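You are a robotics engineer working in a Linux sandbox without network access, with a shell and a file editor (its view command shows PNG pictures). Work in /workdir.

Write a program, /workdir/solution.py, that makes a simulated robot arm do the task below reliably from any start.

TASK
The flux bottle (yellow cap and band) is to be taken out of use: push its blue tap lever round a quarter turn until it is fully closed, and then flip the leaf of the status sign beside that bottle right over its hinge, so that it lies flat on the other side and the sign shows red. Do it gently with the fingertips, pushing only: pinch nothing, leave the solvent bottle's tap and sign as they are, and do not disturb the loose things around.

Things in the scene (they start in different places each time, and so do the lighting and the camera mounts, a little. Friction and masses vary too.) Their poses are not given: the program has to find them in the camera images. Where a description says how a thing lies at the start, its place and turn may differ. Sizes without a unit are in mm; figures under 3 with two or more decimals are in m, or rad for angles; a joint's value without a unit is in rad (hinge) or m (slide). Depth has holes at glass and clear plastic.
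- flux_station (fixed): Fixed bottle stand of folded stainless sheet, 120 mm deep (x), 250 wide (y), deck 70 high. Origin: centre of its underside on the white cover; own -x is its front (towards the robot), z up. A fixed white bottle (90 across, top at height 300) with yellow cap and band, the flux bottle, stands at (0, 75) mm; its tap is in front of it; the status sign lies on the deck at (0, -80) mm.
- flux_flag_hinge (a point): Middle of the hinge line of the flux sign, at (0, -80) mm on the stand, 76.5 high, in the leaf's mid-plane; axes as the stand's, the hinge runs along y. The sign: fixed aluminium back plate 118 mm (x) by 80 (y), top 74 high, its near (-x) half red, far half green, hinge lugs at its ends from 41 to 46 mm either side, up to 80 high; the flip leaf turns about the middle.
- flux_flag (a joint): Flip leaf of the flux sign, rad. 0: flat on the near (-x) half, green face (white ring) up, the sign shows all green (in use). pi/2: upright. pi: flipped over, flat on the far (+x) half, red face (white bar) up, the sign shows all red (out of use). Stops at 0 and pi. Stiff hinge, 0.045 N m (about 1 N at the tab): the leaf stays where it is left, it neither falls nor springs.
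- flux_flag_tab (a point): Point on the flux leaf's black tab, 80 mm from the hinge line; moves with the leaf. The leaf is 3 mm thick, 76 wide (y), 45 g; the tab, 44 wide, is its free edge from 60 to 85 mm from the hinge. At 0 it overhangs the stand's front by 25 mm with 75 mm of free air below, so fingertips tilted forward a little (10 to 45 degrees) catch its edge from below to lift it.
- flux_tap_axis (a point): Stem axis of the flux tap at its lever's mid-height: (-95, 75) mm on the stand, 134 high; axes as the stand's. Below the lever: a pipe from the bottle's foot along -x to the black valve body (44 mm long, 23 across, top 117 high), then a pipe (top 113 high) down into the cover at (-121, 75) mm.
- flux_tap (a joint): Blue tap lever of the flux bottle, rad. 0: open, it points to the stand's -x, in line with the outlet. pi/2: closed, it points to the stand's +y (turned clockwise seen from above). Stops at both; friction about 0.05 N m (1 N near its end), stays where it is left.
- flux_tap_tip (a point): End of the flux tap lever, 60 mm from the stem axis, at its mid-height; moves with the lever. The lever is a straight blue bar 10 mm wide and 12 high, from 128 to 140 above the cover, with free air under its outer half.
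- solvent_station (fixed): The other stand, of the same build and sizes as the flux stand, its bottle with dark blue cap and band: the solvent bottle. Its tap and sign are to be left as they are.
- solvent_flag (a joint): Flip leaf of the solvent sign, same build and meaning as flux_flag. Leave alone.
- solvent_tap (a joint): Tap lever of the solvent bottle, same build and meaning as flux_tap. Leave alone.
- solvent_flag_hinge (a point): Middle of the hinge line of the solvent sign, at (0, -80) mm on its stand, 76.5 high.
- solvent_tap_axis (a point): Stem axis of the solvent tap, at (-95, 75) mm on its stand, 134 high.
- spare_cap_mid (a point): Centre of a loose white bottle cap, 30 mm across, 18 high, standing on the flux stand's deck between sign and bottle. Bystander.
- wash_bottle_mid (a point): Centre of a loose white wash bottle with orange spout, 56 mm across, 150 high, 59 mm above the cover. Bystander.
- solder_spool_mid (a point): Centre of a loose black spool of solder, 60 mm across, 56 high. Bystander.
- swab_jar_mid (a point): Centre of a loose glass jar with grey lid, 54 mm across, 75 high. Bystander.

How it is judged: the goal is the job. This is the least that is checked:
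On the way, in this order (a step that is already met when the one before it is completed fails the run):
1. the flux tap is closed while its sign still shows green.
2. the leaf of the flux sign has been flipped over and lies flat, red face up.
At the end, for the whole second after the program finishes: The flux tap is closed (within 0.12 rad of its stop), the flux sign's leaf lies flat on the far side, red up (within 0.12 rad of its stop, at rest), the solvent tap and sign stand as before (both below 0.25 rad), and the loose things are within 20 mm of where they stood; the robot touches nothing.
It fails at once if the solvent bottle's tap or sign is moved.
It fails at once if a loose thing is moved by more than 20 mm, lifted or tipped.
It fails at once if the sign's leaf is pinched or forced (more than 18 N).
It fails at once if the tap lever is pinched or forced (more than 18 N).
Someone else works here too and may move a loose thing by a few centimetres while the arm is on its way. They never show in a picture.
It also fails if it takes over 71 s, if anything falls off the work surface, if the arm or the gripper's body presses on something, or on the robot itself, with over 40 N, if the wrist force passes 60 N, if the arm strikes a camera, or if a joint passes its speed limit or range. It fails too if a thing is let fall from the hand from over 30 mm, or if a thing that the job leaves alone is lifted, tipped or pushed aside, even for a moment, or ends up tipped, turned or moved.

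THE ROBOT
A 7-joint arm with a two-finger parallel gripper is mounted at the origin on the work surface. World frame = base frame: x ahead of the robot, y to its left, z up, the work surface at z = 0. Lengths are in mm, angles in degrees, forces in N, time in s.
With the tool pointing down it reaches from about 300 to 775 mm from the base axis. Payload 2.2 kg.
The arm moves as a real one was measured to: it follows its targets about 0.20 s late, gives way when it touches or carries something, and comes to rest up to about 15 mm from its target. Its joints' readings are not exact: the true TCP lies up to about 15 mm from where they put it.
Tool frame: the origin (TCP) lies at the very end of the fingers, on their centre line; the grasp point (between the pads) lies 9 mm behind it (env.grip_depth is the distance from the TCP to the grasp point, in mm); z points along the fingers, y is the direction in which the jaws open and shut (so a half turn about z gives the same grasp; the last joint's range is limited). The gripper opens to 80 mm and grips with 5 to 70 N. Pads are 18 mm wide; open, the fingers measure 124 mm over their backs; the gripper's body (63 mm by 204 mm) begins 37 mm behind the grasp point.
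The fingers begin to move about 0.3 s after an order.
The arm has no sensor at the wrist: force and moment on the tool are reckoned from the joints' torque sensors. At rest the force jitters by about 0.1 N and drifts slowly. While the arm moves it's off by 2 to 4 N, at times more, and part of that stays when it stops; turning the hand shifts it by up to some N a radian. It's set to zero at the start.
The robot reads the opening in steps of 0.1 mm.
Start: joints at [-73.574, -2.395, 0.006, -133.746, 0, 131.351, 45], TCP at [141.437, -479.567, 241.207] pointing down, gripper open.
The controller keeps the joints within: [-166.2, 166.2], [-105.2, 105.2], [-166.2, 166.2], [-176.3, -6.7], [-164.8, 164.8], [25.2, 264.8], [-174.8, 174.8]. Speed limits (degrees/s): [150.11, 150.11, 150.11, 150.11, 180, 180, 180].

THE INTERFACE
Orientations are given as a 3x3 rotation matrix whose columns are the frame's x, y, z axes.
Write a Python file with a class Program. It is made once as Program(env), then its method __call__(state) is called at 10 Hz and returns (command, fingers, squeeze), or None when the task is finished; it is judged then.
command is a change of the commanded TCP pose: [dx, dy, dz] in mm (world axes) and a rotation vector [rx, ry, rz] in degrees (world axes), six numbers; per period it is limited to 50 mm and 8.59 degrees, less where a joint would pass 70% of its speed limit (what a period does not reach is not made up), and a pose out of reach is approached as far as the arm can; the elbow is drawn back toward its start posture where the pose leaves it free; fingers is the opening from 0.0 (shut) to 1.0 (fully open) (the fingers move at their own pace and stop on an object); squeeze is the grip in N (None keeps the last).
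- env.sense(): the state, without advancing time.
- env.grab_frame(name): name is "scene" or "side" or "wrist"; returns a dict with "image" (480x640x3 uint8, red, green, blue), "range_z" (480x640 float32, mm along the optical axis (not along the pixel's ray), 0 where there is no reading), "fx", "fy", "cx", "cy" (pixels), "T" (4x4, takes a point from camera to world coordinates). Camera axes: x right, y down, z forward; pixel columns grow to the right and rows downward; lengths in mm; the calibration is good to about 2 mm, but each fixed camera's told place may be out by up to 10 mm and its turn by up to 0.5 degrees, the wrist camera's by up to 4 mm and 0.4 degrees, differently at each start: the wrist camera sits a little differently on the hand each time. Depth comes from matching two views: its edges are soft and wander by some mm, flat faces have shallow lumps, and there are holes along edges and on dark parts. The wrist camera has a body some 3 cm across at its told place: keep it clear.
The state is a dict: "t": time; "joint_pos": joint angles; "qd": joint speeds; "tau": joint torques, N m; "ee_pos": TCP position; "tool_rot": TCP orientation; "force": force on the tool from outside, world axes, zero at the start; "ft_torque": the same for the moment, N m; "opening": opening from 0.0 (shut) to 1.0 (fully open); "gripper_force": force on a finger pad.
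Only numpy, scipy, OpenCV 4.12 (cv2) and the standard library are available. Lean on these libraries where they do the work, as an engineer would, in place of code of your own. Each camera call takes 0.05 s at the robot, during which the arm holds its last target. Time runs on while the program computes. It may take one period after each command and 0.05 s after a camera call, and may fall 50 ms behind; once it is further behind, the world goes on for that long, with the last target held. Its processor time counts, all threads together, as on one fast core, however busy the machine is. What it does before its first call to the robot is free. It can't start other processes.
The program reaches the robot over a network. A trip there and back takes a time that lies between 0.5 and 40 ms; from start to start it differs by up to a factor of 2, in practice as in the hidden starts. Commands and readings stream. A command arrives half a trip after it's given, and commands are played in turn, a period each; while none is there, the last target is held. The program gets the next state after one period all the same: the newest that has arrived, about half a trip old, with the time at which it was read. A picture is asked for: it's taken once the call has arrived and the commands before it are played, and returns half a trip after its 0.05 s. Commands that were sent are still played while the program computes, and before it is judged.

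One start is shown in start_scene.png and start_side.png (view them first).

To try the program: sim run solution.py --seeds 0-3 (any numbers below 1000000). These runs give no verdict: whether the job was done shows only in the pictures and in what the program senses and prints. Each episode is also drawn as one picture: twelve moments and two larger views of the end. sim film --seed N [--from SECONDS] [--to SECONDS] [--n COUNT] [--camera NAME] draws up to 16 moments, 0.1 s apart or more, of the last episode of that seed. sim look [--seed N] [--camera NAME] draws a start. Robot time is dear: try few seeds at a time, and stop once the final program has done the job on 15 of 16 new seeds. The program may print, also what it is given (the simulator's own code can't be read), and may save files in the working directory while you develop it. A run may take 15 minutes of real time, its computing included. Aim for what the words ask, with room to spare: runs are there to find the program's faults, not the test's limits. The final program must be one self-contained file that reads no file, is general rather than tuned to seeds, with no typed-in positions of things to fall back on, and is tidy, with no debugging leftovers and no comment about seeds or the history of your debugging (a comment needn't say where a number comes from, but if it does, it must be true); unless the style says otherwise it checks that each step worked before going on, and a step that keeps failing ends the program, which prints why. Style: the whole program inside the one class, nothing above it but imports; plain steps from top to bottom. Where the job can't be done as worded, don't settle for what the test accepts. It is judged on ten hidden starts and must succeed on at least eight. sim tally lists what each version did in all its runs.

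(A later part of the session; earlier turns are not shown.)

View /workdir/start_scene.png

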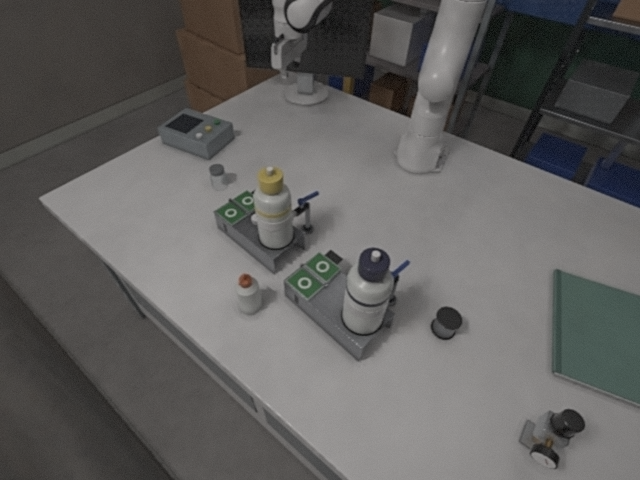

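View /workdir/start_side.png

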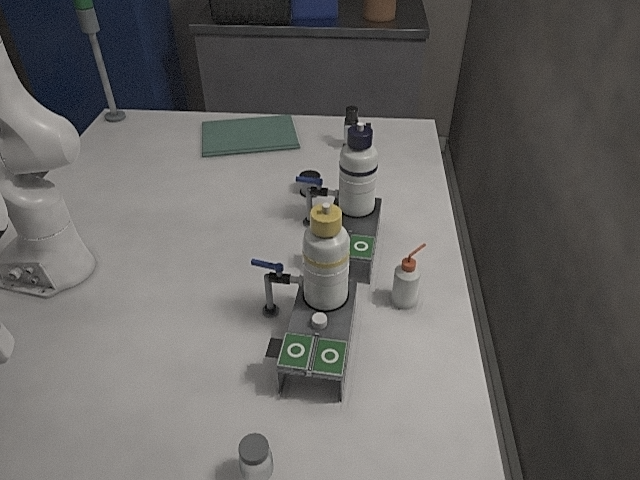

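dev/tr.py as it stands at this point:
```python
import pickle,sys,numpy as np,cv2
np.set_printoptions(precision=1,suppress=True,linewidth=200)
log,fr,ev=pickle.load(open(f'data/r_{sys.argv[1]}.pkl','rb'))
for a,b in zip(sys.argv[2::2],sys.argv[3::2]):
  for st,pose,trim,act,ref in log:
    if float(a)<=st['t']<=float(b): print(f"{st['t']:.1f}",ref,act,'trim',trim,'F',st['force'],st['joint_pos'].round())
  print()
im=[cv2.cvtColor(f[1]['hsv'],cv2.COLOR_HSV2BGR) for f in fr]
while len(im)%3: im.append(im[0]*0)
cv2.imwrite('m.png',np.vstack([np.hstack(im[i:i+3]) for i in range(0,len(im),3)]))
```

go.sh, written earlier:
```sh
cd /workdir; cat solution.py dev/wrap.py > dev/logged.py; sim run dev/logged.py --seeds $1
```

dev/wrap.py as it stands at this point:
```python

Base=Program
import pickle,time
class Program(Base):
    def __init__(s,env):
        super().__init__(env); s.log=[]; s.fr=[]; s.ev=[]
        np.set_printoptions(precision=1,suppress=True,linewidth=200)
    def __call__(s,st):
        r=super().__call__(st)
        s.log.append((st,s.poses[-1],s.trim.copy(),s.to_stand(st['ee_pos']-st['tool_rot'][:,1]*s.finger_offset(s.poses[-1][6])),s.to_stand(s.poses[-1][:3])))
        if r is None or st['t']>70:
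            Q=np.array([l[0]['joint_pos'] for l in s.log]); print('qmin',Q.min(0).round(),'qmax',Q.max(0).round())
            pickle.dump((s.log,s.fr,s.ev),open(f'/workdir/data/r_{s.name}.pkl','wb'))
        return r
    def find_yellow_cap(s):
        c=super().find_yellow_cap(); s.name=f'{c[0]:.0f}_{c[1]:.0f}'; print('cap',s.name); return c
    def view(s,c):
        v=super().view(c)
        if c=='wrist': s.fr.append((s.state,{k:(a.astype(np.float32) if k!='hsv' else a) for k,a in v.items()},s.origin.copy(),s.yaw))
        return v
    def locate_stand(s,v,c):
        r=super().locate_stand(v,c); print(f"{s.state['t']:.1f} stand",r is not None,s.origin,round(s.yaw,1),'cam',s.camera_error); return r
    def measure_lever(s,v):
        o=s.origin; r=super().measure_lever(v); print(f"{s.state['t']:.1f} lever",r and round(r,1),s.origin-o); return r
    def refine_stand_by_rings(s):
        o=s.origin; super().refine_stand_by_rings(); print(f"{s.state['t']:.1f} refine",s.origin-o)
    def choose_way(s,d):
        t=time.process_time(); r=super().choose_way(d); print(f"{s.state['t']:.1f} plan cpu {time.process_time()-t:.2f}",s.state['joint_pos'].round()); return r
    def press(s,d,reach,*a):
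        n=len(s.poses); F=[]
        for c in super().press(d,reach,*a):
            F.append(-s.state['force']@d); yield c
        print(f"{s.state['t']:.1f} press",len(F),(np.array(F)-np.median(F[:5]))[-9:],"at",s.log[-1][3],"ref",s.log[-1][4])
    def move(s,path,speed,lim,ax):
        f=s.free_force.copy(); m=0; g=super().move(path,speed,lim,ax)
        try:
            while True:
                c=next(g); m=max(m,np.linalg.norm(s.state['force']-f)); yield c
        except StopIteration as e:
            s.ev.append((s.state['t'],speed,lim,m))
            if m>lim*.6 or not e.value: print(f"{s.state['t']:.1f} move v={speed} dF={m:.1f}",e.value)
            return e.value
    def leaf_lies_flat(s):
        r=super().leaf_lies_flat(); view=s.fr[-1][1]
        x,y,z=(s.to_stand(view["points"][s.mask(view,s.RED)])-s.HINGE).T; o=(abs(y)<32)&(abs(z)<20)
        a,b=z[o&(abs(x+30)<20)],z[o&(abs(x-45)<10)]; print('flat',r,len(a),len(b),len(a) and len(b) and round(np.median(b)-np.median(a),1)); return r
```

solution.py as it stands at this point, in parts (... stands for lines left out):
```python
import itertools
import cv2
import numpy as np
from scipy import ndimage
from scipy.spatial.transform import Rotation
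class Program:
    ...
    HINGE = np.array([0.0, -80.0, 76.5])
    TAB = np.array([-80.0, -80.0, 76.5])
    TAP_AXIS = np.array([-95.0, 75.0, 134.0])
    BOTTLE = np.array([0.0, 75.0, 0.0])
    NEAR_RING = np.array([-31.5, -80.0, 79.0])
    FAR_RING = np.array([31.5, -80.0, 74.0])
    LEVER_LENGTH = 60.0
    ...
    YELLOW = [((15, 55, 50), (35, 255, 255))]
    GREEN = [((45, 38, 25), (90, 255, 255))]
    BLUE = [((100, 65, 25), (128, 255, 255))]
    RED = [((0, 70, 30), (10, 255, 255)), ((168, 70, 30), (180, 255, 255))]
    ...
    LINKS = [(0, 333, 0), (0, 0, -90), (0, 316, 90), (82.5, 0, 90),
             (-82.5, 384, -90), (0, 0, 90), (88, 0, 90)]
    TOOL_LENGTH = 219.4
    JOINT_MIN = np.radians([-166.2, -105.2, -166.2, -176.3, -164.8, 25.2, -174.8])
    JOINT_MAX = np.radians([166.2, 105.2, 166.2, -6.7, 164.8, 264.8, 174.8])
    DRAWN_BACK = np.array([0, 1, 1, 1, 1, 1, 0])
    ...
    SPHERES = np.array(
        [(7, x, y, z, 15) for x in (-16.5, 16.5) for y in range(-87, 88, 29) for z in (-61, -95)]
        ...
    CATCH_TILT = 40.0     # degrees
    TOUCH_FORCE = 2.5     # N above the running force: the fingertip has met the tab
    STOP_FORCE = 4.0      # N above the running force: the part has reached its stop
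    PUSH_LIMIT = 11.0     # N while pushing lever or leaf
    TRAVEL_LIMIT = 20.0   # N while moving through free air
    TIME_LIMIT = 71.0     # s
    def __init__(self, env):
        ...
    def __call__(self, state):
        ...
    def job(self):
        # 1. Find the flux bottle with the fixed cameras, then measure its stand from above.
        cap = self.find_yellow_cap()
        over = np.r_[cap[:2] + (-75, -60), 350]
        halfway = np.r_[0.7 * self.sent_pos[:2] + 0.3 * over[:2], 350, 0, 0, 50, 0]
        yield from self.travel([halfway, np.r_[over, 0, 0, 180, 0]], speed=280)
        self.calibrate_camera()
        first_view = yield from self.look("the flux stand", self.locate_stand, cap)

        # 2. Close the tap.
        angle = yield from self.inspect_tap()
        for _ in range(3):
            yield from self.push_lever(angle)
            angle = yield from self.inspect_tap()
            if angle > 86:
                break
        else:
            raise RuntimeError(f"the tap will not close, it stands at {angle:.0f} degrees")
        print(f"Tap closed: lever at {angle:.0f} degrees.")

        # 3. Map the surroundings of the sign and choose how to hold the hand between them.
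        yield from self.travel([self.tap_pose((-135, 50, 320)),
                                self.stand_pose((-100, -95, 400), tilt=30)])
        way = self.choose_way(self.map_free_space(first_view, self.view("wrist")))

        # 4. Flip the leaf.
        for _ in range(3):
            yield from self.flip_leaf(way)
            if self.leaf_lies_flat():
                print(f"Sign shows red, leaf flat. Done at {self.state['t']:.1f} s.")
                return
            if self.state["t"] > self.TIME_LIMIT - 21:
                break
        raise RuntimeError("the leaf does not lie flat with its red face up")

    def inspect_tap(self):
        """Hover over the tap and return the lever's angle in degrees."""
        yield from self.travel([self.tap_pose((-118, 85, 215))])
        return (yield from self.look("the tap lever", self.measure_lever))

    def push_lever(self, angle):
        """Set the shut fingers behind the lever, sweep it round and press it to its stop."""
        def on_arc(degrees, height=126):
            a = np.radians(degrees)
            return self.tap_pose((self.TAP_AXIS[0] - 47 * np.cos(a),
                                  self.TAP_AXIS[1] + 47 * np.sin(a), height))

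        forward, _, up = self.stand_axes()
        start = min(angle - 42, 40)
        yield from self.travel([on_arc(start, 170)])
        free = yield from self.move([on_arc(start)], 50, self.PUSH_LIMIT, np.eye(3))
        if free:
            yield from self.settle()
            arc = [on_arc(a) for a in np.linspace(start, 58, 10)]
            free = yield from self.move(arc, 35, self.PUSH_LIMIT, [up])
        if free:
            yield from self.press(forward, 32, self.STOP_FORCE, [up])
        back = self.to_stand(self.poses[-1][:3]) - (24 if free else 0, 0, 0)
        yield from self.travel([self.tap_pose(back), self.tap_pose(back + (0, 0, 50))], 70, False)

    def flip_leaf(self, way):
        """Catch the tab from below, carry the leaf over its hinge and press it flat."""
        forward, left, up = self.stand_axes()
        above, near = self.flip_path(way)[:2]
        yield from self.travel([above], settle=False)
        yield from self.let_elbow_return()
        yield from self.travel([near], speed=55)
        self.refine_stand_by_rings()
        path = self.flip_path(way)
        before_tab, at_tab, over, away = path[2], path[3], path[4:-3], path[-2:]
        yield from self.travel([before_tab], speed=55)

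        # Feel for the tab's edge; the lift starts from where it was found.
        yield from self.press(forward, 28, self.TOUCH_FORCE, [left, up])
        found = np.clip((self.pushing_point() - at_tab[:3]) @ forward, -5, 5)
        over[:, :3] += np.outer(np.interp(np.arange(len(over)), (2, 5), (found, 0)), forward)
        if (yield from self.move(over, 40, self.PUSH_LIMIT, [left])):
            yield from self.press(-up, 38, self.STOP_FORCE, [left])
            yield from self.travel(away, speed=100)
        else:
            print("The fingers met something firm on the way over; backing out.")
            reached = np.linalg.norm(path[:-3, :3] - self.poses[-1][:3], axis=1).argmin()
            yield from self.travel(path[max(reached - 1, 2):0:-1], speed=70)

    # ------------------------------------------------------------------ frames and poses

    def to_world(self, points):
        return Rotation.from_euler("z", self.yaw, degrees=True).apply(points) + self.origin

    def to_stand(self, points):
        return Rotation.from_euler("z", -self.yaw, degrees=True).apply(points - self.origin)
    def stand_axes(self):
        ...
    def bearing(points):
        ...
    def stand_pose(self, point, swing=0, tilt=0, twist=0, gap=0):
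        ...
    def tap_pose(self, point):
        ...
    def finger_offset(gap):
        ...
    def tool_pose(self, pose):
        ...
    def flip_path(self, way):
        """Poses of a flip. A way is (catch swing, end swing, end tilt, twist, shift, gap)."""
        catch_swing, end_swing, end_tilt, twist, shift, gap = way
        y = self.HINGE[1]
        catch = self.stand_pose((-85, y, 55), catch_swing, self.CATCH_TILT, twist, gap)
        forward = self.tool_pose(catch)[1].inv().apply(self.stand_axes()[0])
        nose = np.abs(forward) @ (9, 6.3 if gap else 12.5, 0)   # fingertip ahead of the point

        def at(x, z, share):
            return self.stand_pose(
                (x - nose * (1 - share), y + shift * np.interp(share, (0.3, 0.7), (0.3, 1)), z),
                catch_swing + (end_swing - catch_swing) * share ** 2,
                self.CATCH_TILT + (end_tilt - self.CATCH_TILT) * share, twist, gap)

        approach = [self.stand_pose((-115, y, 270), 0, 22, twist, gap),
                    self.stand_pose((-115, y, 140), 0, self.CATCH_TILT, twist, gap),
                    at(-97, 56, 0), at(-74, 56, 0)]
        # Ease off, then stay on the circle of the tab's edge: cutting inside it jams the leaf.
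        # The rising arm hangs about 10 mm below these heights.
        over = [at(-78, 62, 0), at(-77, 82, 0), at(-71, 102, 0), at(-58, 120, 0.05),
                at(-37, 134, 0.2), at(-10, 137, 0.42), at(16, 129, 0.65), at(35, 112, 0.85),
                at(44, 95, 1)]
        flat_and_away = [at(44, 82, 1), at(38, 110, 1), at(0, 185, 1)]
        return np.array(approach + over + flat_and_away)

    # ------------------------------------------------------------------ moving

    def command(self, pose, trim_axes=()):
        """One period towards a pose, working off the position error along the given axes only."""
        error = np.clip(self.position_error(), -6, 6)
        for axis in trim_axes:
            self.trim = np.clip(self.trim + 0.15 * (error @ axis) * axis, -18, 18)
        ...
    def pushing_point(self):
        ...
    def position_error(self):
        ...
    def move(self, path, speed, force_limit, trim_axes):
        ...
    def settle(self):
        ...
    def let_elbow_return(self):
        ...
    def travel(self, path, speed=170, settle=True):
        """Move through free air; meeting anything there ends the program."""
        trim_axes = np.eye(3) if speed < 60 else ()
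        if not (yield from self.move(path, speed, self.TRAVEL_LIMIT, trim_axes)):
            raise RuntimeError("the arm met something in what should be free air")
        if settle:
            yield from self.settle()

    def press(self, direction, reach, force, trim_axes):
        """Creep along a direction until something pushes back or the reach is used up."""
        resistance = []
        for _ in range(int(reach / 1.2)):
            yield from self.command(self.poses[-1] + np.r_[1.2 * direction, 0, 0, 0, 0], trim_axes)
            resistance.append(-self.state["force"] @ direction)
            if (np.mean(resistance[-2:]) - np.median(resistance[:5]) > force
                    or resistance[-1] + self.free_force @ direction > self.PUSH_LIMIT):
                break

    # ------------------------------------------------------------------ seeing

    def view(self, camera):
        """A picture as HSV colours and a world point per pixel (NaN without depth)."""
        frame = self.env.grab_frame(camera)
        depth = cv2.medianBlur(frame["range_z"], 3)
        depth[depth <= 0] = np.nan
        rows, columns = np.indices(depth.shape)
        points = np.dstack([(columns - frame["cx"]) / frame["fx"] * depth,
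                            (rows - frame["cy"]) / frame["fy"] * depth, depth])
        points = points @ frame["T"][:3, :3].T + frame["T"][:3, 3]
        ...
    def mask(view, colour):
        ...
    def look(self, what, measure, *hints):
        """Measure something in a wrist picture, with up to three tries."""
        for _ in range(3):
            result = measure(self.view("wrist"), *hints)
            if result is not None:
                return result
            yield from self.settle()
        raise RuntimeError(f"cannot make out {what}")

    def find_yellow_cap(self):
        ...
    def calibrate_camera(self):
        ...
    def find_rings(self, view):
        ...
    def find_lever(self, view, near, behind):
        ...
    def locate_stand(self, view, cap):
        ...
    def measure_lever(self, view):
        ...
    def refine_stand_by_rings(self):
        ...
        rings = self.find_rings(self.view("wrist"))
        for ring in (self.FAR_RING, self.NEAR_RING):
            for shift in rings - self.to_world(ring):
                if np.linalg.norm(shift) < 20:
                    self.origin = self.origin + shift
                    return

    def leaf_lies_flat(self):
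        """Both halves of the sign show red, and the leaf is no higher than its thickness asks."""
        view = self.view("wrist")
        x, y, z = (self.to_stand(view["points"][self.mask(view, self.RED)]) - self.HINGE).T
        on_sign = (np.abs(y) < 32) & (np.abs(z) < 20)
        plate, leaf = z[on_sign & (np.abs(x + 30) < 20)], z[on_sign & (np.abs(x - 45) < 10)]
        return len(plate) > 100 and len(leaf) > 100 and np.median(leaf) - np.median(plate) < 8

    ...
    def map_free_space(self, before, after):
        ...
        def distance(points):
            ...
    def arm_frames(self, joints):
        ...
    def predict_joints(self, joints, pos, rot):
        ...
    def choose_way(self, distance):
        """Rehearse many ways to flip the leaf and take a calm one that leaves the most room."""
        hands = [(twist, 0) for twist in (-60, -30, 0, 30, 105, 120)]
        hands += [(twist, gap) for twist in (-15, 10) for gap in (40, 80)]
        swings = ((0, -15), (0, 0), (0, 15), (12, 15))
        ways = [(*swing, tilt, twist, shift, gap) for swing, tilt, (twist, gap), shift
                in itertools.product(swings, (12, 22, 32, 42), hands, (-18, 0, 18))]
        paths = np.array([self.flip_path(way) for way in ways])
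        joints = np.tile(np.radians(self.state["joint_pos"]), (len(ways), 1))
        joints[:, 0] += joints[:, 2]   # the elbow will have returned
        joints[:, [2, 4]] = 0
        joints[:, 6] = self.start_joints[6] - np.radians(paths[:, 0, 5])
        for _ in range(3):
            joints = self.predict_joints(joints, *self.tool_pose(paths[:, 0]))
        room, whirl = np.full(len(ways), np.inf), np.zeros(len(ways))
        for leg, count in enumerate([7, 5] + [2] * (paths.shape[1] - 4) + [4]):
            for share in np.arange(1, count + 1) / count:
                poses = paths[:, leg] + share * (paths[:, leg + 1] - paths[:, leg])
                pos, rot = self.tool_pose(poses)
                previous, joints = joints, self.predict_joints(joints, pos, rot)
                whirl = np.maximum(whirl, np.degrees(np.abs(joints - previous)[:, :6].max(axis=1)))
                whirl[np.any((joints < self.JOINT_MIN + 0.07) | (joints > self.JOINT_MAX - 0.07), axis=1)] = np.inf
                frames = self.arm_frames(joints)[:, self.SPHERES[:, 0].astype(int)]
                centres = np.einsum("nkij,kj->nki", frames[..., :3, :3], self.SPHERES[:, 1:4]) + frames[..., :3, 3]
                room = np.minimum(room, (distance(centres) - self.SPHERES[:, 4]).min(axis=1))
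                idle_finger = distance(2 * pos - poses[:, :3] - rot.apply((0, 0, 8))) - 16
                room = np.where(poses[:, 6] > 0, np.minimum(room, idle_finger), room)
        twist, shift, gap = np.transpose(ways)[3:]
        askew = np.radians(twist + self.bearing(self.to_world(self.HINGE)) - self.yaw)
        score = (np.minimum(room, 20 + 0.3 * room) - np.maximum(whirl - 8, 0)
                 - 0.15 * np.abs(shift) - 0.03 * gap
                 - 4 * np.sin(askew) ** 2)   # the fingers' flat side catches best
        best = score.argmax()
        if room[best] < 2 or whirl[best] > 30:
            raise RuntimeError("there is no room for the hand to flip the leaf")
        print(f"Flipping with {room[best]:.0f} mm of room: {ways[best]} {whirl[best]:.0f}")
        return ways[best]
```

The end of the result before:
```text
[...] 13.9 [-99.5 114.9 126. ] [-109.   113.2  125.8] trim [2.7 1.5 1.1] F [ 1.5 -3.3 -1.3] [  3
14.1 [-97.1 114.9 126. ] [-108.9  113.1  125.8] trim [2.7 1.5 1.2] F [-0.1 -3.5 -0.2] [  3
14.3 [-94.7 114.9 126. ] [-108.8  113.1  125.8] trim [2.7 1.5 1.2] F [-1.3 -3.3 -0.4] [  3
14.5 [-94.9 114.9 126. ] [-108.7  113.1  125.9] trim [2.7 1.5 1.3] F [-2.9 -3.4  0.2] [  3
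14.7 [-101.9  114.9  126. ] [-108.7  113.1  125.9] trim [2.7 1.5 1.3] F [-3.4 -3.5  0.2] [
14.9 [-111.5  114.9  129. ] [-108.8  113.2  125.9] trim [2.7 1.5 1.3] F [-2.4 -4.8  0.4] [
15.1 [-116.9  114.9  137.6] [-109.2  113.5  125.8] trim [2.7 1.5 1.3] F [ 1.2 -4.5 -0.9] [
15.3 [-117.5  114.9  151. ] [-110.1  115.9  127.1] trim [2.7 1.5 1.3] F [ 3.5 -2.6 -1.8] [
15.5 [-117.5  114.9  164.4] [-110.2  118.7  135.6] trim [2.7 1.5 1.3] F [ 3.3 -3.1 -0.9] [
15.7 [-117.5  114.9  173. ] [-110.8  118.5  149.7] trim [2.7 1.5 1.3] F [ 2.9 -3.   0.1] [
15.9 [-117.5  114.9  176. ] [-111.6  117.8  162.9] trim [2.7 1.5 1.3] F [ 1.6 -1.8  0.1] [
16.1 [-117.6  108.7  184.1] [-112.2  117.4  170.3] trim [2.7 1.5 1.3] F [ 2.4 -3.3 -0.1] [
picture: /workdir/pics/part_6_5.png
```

```bash
cd /workdir; python3 - <<'E'
s=open('solution.py').read()
def between(a,b,new):
    global s
    i=s.index(a);j=s.index(b,i);s=s[:i]+new+s[j:]
def rep(a,b):
    global s
    assert a in s,a
    s=s.replace(a,b)
between("        # 4. Flip the leaf.","    def inspect_tap",'''        # 4. Come down in front of the tab and measure the sign from close by.
        path = self.flip_path(way)
        yield from self.travel(path["approach"][:1], settle=False)
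        yield from self.let_elbow_return()
        yield from self.travel(path["approach"][1:2], speed=55)
        self.refine_stand_by_rings()
        path = self.flip_path(way)

        # 5. Lift the leaf by its tab.
        for _ in range(3):
            if (yield from self.lift_leaf(path)):
                break
            print("The leaf did not come up; backing out.")
            yield from self.back_out(path)
        else:
            raise RuntimeError("the leaf cannot be lifted")

        # 6. Push it over and press it flat.
        for _ in range(3):
            yield from self.lay_leaf(path)
            if self.leaf_lies_flat():
                print(f"Sign shows red, leaf flat. Done at {self.state['t']:.1f} s.")
                return
            if self.state["t"] > self.TIME_LIMIT - 11:
                break
        raise RuntimeError("the leaf does not lie flat with its red face up")

''')
between("    def flip_leaf","    # ------------------------------------------------------------------ frames",'''    def lift_leaf(self, path):
        """Feel for the tab's edge from below and raise it. Return whether the leaf came along."""
        forward, left, up = self.stand_axes()
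        before_tab, at_tab = path["approach"][2:]
        yield from self.travel([before_tab], speed=55)
        yield from self.press(forward, 28, self.TOUCH_FORCE, [left, up])
        found = np.clip((self.pushing_point() - at_tab[:3]) @ forward, -5, 5)
        lift = path["lift"].copy()
        lift[:, :3] += np.outer(found * np.array([1, 1, 1, 0.7, 0.3]), forward)
        if not (yield from self.move(lift, 40, self.PUSH_LIMIT, [left])):
            return False
        return not self.leaf_is_down()

    def back_out(self, path):
        """Leave the tab backwards, keeping the height."""
        here = self.poses[-1]
        forward = self.stand_axes()[0]
        behind = path["approach"][2].copy()
        behind[:3] -= 12 * forward
        behind[2] = here[2]
        yield from self.travel([behind], speed=70, settle=False)

    def lay_leaf(self, path):
        """Follow the arc on from its nearest point, press the leaf down and lift off."""
        _, left, up = self.stand_axes()
        nearest = np.linalg.norm((path["over"] - self.poses[-1])[:, :3], axis=1).argmin()
        if (yield from self.move(path["over"][nearest:], 40, self.PUSH_LIMIT, [left])):
            yield from self.press(-up, 38, self.STOP_FORCE, [left])
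            yield from self.travel(path["away"][1:], speed=100)
        else:
            print("The fingers met something firm on the way over.")
            yield from self.settle()

''')
between("        over = [at(-78","    # ------------------------------------------------------------------ moving",'''        lift = [at(-78, 62, 0), at(-77, 82, 0), at(-71, 102, 0), at(-58, 120, 0.05),
                at(-37, 134, 0.2)]
        over = [at(-10, 137, 0.42), at(16, 129, 0.65), at(35, 112, 0.85), at(44, 95, 1)]
        away = [at(44, 80, 1), at(38, 110, 1), at(0, 185, 1)]
        return {"approach": np.array(approach), "lift": np.array(lift),
                "over": np.array(over), "away": np.array(away)}

''')
rep("np.array([self.flip_path(way) for way in ways])","np.array([np.vstack(list(self.flip_path(way).values())) for way in ways])")
rep("self.press(forward, 32,","self.press(forward, 38,")
rep("(24 if free else 0, 0, 0)","(32 if free else 0, 0, 0)")
rep('''        """Measure something in a wrist picture, with up to three tries."""''','''        """Measure something in a wrist picture; if that fails, try from a little further back."""''')
rep('''            yield from self.settle()
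        raise RuntimeError(f"cannot make''','''            yield from self.travel([self.poses[-1] + (-25, 0, 10, 0, 0, 0, 0)])
        raise RuntimeError(f"cannot make''')
rep('''    def leaf_lies_flat(self):''','''    def leaf_is_down(self):
        """The leaf's green face is seen within about 30 degrees of where it started."""
        view = self.view("wrist")
        x, y, z = (self.to_stand(view["points"][self.mask(view, self.GREEN)]) - self.HINGE).T
        return np.count_nonzero((np.abs(x + 45) < 15) & (np.abs(y) < 35) & (z < -0.6 * x)) > 400

    def leaf_lies_flat(self):''')
rep('''print(f"Flipping with {room[best]:.0f} mm of room: {ways[best]} {whirl[best]:.0f}")''','''print(f"Way chosen for the flip: {ways[best]}, with {room[best]:.0f} mm of room.")''')
open('solution.py','w').write(s)
w=open('dev/wrap.py').read()
w=w.replace("s.ev=[]","s.ev=[]; s.shots=[]").replace("pickle.dump((s.log","s.shot(); cv2.imwrite(f'/workdir/data/s_{s.name}.png',np.vstack([np.hstack(x) for x in zip(*s.shots)]))\n            pickle.dump((s.log")
w=w.replace("c=super().find_yellow_cap();","s.shot(); c=super().find_yellow_cap();").replace("t=time.process_time(); r=","s.shot(); t=time.process_time(); r=")
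w+='''    def shot(s): s.shots.append([s.env.grab_frame(n)['image'][...,::-1] for n in ('scene','side')])
    def leaf_is_down(s):
        r=super().leaf_is_down(); view=s.fr[-1][1]
        x,y,z=(s.to_stand(view["points"][s.mask(view,s.GREEN)|s.mask(view,s.RED)])-s.HINGE).T; o=(abs(y)<32)&(z>20)&(abs(x)<60)
        g=(s.to_stand(view["points"][s.mask(view,s.GREEN)])-s.HINGE).T
        print('down',r,np.count_nonzero((abs(g[0]+45)<15)&(abs(g[1])<35)&(g[2]<-.6*g[0])),'leaf angle',o.any() and np.degrees(np.median(np.arctan2(z[o],-x[o]))).round()); return r
'''
open('dev/wrap.py','w').write(w)
E
rm data/r_*; bash dev/go.sh 7-10
```

```text
seed 7: ran (49.87 s, 0.47 s of it while the program computed)
  peaks (forces smoothed over 0.04 s; joint_speed as a share of its limit): {'wrist_N': 7.51, 'joint_speed': 0.46}
  printed:
    cap 630_210
    4.4 stand True [624.6 136.3   8.7] -8.5 cam [ 0.1 -0.9 -1.4]
    6.9 lever 16.9 [-1.4  3.3 -2.4]
    14.4 press 19 [-0.1  0.   0.7  0.6  1.7  1.6  2.1  3.3  4.1] at [-109.3  112.6  125.5] ref [-97.1 114.9 126. ]
    17.7 lever 90.2 [-0.1  2.   0.5]
    Tap closed: lever at 90 degrees.
    Way chosen for the flip: (0, -15, 12, 105, 0, 0), with 16 mm of room.
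    21.8 plan cpu 0.66 [   1.  -24.    5. -140.    4.  145.   41.]
    32.5 refine [-4.4 -1.5  3. ]
    36.8 press 19 [-0.2  0.4 -0.7 -1.2 -0.6  0.9  0.7  1.7  2. ] at [-92.3 -79.9  55.6] ref [-86.3 -80.   56. ]
    down False 0 leaf angle 59.0
    45.5 press 24 [ 0.3 -0.3 -0.4  1.6  1.8  2.   2.4  3.1  3.9] at [ 45.1 -80.3  77.8] ref [ 44.  -80.   66.2]
    flat True 6603 2228 5.8
    Sign shows red, leaf flat. Done at 48.2 s.
    qmin [ -74.  -30.  -11. -158.   -5.  114. -134.] qmax [  26.   33.   15. -110.    4.  220.   45.]
seed 8: ran (45.37 s, 0.59 s of it while the program computed)
  peaks (forces smoothed over 0.04 s; joint_speed as a share of its limit): {'wrist_N': 8.95, 'joint_speed': 0.46}
  printed:
    cap 582_-47
    4.1 stand True [ 596.  -113.6   10.6] 12.4 cam [-0.9 -1.2 -1.6]
    6.4 lever 6.8 [-2.1  3.7 -4.4]
    14.6 press 24 [-0.7 -0.4 -0.4  1.3  1.5  2.1  3.   3.4  3.9] at [-107.6  113.3  126.4] ref [-91.1 114.9 126. ]
    17.9 lever 90.2 [-0.4  1.4  0. ]
    Tap closed: lever at 90 degrees.
    Way chosen for the flip: (12, 15, 32, 10, -18, 80), with 23 mm of room.
    22.7 plan cpu 0.68 [ -33.  -15.    9. -133.    4.  147.   41.]
    29.2 refine [-3.  -2.   2.6]
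    32.6 press 9 [-0.4  0.   0.  -0.1  0.3  0.3 -0.   1.6  2.6] at [-96.5 -84.4  57.6] ref [-95.2 -85.4  56. ]
    35.5 move v=40 dF=7.0 True
    down False 0 leaf angle 61.0
    41.0 press 23 [-0.4 -0.2 -0.5  0.9  1.4  1.8  2.3  3.   4. ] at [ 46.2 -98.5  80.4] ref [ 44.  -98.   67.4]
    flat True 4467 3062 4.3
    Sign shows red, leaf flat. Done at 43.7 s.
    qmin [ -74.  -20.   -2. -150.  -15.  116. -150.] qmax [  -5.   39.   26. -115.    6.  212.   45.]
seed 9: ran (45.03 s, 0.78 s of it while the program computed)
  peaks (forces smoothed over 0.04 s; joint_speed as a share of its limit): {'wrist_N': 7.15, 'joint_speed': 0.44}
  printed:
    cap 672_201
    4.5 stand True [675.2 125.8  11.4] -2.5 cam [ 0.   1.8 -1.7]
    6.9 lever 10.0 [-0.7  3.5 -4.1]
    14.9 press 22 [0.3 0.1 0.3 0.6 0.9 1.7 2.2 2.8 4.1] at [-108.6  113.2  125.6] ref [-93.5 114.9 126. ]
    18.2 lever 90.3 [-0.4  1.2  0.4]
    Tap closed: lever at 90 degrees.
    Way chosen for the flip: (12, 15, 12, 30, -18, 0), with 30 mm of room.
    22.1 plan cpu 0.75 [   3.  -13.    1. -130.   -0.  146.   44.]
    27.6 refine [-3.5 -1.1  3.8]
    32.4 press 23 [1.9 2.1 1.6 1.5 1.5 0.6 1.4 2.  2.2] at [-87.1 -84.9  55.4] ref [-81.4 -85.4  56. ]
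    down False 0 leaf angle 63.0
    40.7 press 20 [0.8 0.2 0.5 0.5 0.7 0.9 2.  2.4 4.8] at [ 44.4 -97.7  76. ] ref [ 44. -98.  71.]
    flat True 4830 3004 5.9
    Sign shows red, leaf flat. Done at 43.4 s.
    qmin [ -74.  -27.   -3. -148.  -14.  112. -132.] qmax [ 23.  41.  22. -98.   4. 211.  45.]
seed 10: ran (44.95 s, 0.64 s of it while the program computed)
  peaks (forces smoothed over 0.04 s; joint_speed as a share of its limit): {'wrist_N': 5.86, 'joint_speed': 0.45}
  printed:
    cap 618_-138
    4.1 stand True [ 601.9 -226.5   10.8] -13.8 cam [-2.3 -2.1  0.9]
    6.5 lever 11.2 [ 0.1  4.8 -4.4]
    14.6 press 19 [ 1.3  0.7  0.1 -0.   0.1  0.8  3.   3.8  4.3] at [-108.4  113.   126. ] ref [-97.1 114.9 126. ]
    17.9 lever 90.2 [0.3 1.8 0.3]
    Tap closed: lever at 90 degrees.
    Way chosen for the flip: (0, 0, 32, 10, 0, 80), with 25 mm of room.
    22.5 plan cpu 0.75 [ -37.  -14.    6. -132.    2.  146.   42.]
    27.8 refine [-4.6  0.5  3. ]
    32.5 press 23 [ 1.5  0.5 -0.5 -1.4 -1.3 -1.5 -0.8  0.7  1.7] at [-81.4 -80.   55.6] ref [-77.6 -80.   56. ]
    down False 0 leaf angle 60.0
    40.6 press 20 [0.8 1.2 1.7 0.3 0.7 2.2 2.6 3.  3.7] at [ 45.1 -80.3  79.4] ref [ 44. -80.  71.]
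    flat True 3633 2931 5.0
    Sign shows red, leaf flat. Done at 43.3 s.
    qmin [ -74.  -15.   -2. -150.   -0.  114. -136.] qmax [ -11.   37.   12. -110.    2.  214.   45.]
seed 7 drawn, picture: /workdir/pics/film_26_7.png
seed 8 drawn, picture: /workdir/pics/film_26_8.png
seed 9 drawn, picture: /workdir/pics/film_26_9.png
seed 10 drawn, picture: /workdir/pics/film_26_10.png
4 run
```

```bash
cd /workdir; python3 -c "
import cv2,glob,numpy as np
im=[cv2.imread(f) for f in sorted(glob.glob('data/s_*'))]
print(sorted(glob.glob('data/s_*')))
cv2.imwrite('m.png',np.vstack([np.hstack([i[110:370,640*k+150:640*k+530] for k in range(3)]+[i[480+100:480+480,640*k+180:640*k+480][::1][60:320] for k in (0,2)]) for i in im]))"; python3 dev/tr.py 582_-47 31.3 34.5 | cut -c1-90;  python3 -c "
import cv2,glob,numpy as np
im=[cv2.imread(f) for f in sorted(glob.glob('data/s_*'))]
cv2.imwrite('m.png',np.vstack([np.hstack([i[70:370,640*k+150:640*k+530] for k in range(3)]+[cv2.resize(i[480+80:960,640*k+130:640*k+480],(262,300)) for k in (0,2)]) for i in im]))"
```

View /workdir/m.png

```text
['data/s_582_-47.png', 'data/s_618_-138.png', 'data/s_630_210.png', 'data/s_672_201.png']
31.3 [-106.   -85.4   56. ] [-105.7  -86.4   57.5] trim [ 8.1 -2.   0.8] F [2.5 1.  0.2] [
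31.4 [-106.   -85.4   56. ] [-105.   -86.7   56. ] trim [ 8.1 -2.   0.8] F [2.6 0.  0.4] [
31.5 [-106.   -85.4   56. ] [-104.4  -86.8   55.6] trim [ 7.8 -1.8  0.9] F [2.5 0.9 0.5] [
31.6 [-106.   -85.4   56. ] [-103.8  -86.7   55.8] trim [ 7.5 -1.7  1. ] F [2.3 1.5 0.9] [
31.7 [-104.8  -85.4   56. ] [-103.5  -86.5   56.1] trim [ 7.4 -1.6  1. ] F [3.2 1.5 0.7] [
31.8 [-103.6  -85.4   56. ] [-103.3  -86.5   56.3] trim [ 7.4 -1.4  0.9] F [2.9 0.9 0.4] [
31.9 [-102.4  -85.4   56. ] [-103.1  -86.4   56.6] trim [ 7.4 -1.3  0.8] F [ 3.   0.4 -0. 
32.0 [-101.2  -85.4   56. ] [-102.6  -85.9   56.9] trim [ 7.3 -1.2  0.7] F [3.  1.1 0.4] [
32.1 [-100.   -85.4   56. ] [-101.6  -85.4   57.2] trim [ 7.3 -1.2  0.5] F [ 2.5  1.3 -0.1
32.2 [-98.8 -85.4  56. ] [-100.4  -85.    57.4] trim [ 7.4 -1.2  0.3] F [2.6 1.4 0.6] [ -4
32.3 [-97.6 -85.4  56. ] [-99.1 -84.7  57.6] trim [ 7.4 -1.4  0.1] F [2.8 1.5 0.5] [ -43. 
32.4 [-96.4 -85.4  56. ] [-97.8 -84.5  57.6] trim [ 7.4 -1.5 -0.2] F [ 1.5  0.2 -0.2] [ -4
32.5 [-95.2 -85.4  56. ] [-96.5 -84.4  57.6] trim [ 7.4 -1.6 -0.4] F [ 0.4  0.2 -0.1] [ -4
32.6 [-94.8 -85.4  56.7] [-95.3 -84.5  57.6] trim [ 7.5 -1.8 -0.4] F [-0.3  0.4 -0.6] [ -4
32.7 [-94.2 -85.4  58.1] [-94.  -84.6  57.5] trim [ 7.5 -1.9 -0.4] F [0.5 0.1 0.3] [ -43. 
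32.8 [-93.5 -85.4  60.4] [-92.8 -84.6  57.5] trim [ 7.5 -2.  -0.4] F [ 1.4 -0.9 -0.1] [ -4
32.9 [-92.7 -85.4  63.4] [-91.9 -84.8  57.9] trim [ 7.5 -2.1 -0.4] F [ 0.8 -0.7 -0.3] [ -4
33.0 [-92.  -85.4  67.3] [-91.  -85.   58.7] trim [ 7.6 -2.1 -0.4] F [ 1.1  0.7 -0. ] [ -4
33.1 [-91.5 -85.4  71.2] [-89.9 -85.3  59.7] trim [ 7.6 -2.1 -0.4] F [1.7 0.9 0.6] [ -44. 
33.2 [-91.3 -85.4  75.2] [-88.5 -85.7  60.8] trim [ 7.5 -2.1 -0.4] F [ 1.4  0.2 -0.3] [ -4
33.3 [-90.8 -85.4  79.1] [-88.2 -85.8  61.2] trim [ 7.5 -2.1 -0.4] F [-0.3  0.5 -0.6] [ -4
33.4 [-90.2 -85.4  83. ] [-88.  -86.   62.2] trim [ 7.5 -2.  -0.4] F [-2.2  1.2 -0.4] [ -4
33.5 [-89.4 -85.4  86.9] [-87.7 -86.3  63.8] trim [ 7.5 -1.8 -0.4] F [-3.3  1.7 -1. ] [ -4
33.6 [-88.4 -85.4  90.8] [-87.4 -86.5  66.5] trim [ 7.4 -1.7 -0.4] F [-3.6  0.5 -0.6] [ -4
33.7 [-87.2 -85.4  94.6] [-86.9 -86.9  70.3] trim [ 7.4 -1.5 -0.4] F [-2.2  1.7  0.5] [ -4
33.8 [-85.7 -85.4  98.3] [-86.  -87.4  74.7] trim [ 7.3 -1.2 -0.4] F [-1.7  2.   0.3] [ -4
33.9 [-84.  -85.4 101.8] [-84.7 -87.9  79.4] trim [ 7.3 -0.8 -0.4] F [-0.5 -0.3  1.4] [ -4
34.0 [-82.  -85.4 105.2] [-83.  -88.4  84.1] trim [ 7.2 -0.4 -0.4] F [-0.9  1.3  0.4] [ -4
34.1 [-79.7 -85.4 108.4] [-81.2 -88.6  88.6] trim [ 7.1  0.1 -0.4] F [-1.2  0.6  0.6] [ -4
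34.2 [-77.1 -85.4 111.5] [-79.6 -88.5  92.7] trim [ 7.   0.6 -0.4] F [-0.2  0.8  1.1] [ -4
34.3 [-74.5 -85.4 114.5] [-78.1 -88.2  96.5] trim [ 6.9  1.  -0.4] F [0.9 1.9 1.7] [ -47. 
34.4 [-71.8 -85.4 117.3] [-76.4 -87.7  99.9] trim [ 6.8  1.3 -0.4] F [0.6 1.6 1.2] [ -47.
```

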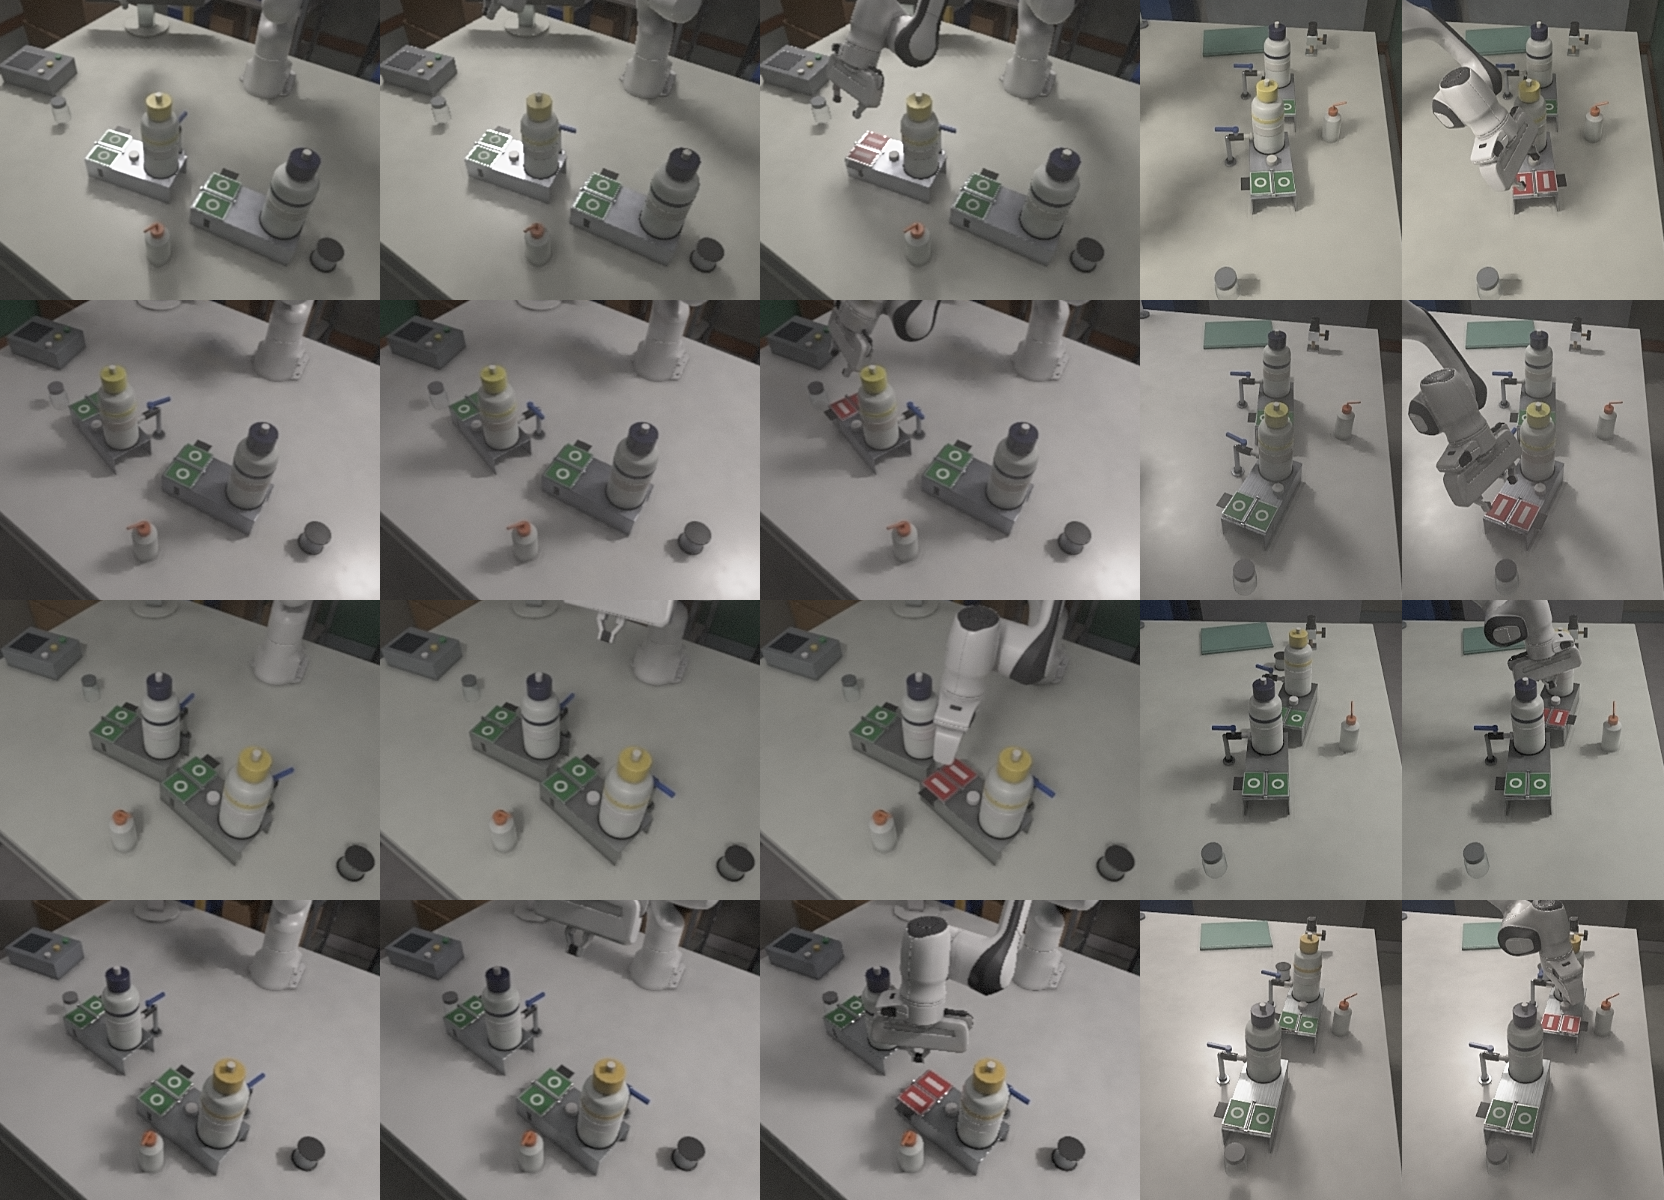

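```bash
cd /workdir; python3 - <<'E'
s=open('solution.py').read()
def between(a,b,new):
    global s
    i=s.index(a);j=s.index(b,i);s=s[:i]+new+s[j:]
between("    def press(","    # ------------------------------------------------------------------ seeing",'''    def press(self, direction, reach, force, trim_axes):
        """Creep along a direction until the fingers stall and are pushed back, or to the reach."""
        step = 1.2
        advance, resistance = [], []
        for _ in range(int(reach / step)):
            yield from self.command(self.poses[-1] + np.r_[step * direction, 0, 0, 0, 0], trim_axes)
            advance.append(self.pushing_point() @ direction)
            resistance.append((self.free_force - self.state["force"]) @ direction)
            if resistance[-1] > self.PUSH_LIMIT:
                break
            if len(advance) > 10:   # by now the arm's own friction has given way
                stalled = advance[-1] - advance[-3] < 1.4 * step
                if stalled and np.mean(resistance[-2:]) - np.median(resistance[2:10]) > force:
                    break

''')
open('solution.py','w').write(s)
E
cat > dev/fault.py <<'E'
B2=Program
class Program(B2):
    n=m=k=0
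    def lift_leaf(s,path):
        s.n+=1
        if s.n==1:
            path={k:v.copy() for k,v in path.items()}
            for k in('approach','lift'): path[k][:,:3]-=18*s.stand_axes()[0]
        return (yield from super().lift_leaf(path))
    def press(s,d,reach,f,ax):
        if d[2]<-.5 and s.m==0: s.m=1; reach=8
        yield from super().press(d,reach,f,ax)
E
cat > dev/fault2.py <<'E'
B2=Program
class Program(B2):
    m=k=0
    def press(s,d,reach,f,ax):
        if s.m==0: s.m=1; reach=10
        yield from super().press(d,reach,f,ax)
    def locate_stand(s,v,c):
        s.k+=1
        return None if s.k==1 else super().locate_stand(v,c)
E
cat solution.py dev/wrap.py dev/fault.py > dev/f1.py; cat solution.py dev/wrap.py dev/fault2.py > dev/f2.py; sim run dev/f1.py --seeds 11;  sim run dev/f2.py --seeds 2
```

```text
seed 11: ran (63.62 s, 0.68 s of it while the program computed)
  peaks (forces smoothed over 0.04 s; joint_speed as a share of its limit): {'wrist_N': 7.85, 'joint_speed': 0.45}
  printed:
    cap 594_-139
    4.1 stand True [ 581.9 -208.5   10.7] -9.2 cam [-3.   0.9 -0.2]
    6.6 lever 13.9 [ 0.   4.4 -4.7]
    12.8 move v=35 dF=7.1 True
    14.9 press 21 [1.  0.4 0.6 1.2 3.1 3.  3.7 4.1 4.8] at [-108.2  113.4  125.9] ref [-94.7 114.9 126. ]
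    18.2 lever 90.1 [0.1 1.2 0.4]
    Tap closed: lever at 90 degrees.
    Way chosen for the flip: (12, 15, 12, 10, -18, 80), with 37 mm of room.
    22.9 plan cpu 0.61 [ -40.  -17.    8. -134.    5.  146.   41.]
    29.0 refine [-5.8 -2.9  2.4]
    34.4 press 23 [ 0.3 -0.2 -0.1  1.2 -0.1 -0.3  0.7  0.2  1.1] at [-99.1 -85.2  56.3] ref [-95.6 -85.4  56. ]
    down True 8470 leaf angle 40.0
    The leaf did not come up; backing out.
    43.4 press 23 [-0.6 -0.6  0.2  0.1 -0.6  0.3  0.6  0.5  0.7] at [-81.2 -85.6  56.1] ref [-77.6 -85.4  56. ]
    down False 0 leaf angle 60.0
    50.1 press 6 [-0.1 -0.2  0.2  0.   0.   0.4] at [ 44.2 -98.9  88.9] ref [ 44.  -98.   87.8]
    flat False 3724 3803 14.2
    59.2 press 29 [1.1 2.  1.6 3.3 3.6 4.1 4.7 5.6 6.2] at [ 36.2 -98.2  77.5] ref [ 44.  -98.   60.2]
    flat True 4173 3224 4.8
    Sign shows red, leaf flat. Done at 62.0 s.
    qmin [ -74.  -17.   -2. -153.  -17.  115. -141.] qmax [ -10.   36.   23. -106.   13.  216.   45.]
seed 11 drawn, picture: /workdir/pics/film_27_11.png
1 run
seed 2: ran (55.52 s, 0.68 s of it while the program computed)
  peaks (forces smoothed over 0.04 s; joint_speed as a share of its limit): {'wrist_N': 7.42, 'joint_speed': 0.46}
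  printed:
    cap 646_-75
    5.9 stand True [ 644.4 -155.2   11.8] 0.1 cam [-2.8  0.6 -1.2]
    8.2 lever 12.1 [-0.5  3.9 -5.6]
    14.7 press 8 [-0.9  0.2  0.  -0.4  0.1  0.6  0.6 -0.1] at [-119.5  110.5  128.9] ref [-110.3  114.9  126. ]
    18.1 lever 82.2 [-0.9  1.2  0.1]
    24.9 press 22 [ 1.2  1.1 -0.2  1.2  2.4  2.9  3.2  4.1  5.2] at [-108.1  116.3  125.6] ref [-93.5 114.9 126. ]
    28.2 lever 90.5 [0.1 0.5 0.1]
    Tap closed: lever at 91 degrees.
    Way chosen for the flip: (12, 15, 12, 10, -18, 80), with 32 mm of room.
    32.9 plan cpu 0.58 [ -28.   -8.    3. -126.    0.  146.   44.]
    38.3 refine [-3.8 -2.5  3. ]
    43.0 press 23 [ 0.9  0.7  0.9 -1.  -0.8 -1.2 -0.6  0.7  2.7] at [-79.8 -85.3  56.2] ref [-77.8 -85.4  56. ]
    down False 0 leaf angle 62.0
    51.2 press 21 [2.2 2.7 2.7 2.2 1.3 3.2 3.5 4.  4.6] at [ 45.8 -98.   77.7] ref [ 44.  -98.   69.8]
    flat True 3706 3269 4.8
    Sign shows red, leaf flat. Done at 53.9 s.
    qmin [ -74.  -16.   -2. -144.  -13.  112. -145.] qmax [ -4.  44.  21. -91.   2. 208.  45.]
seed 2 drawn, picture: /workdir/pics/film_28_2.png
1 run
```

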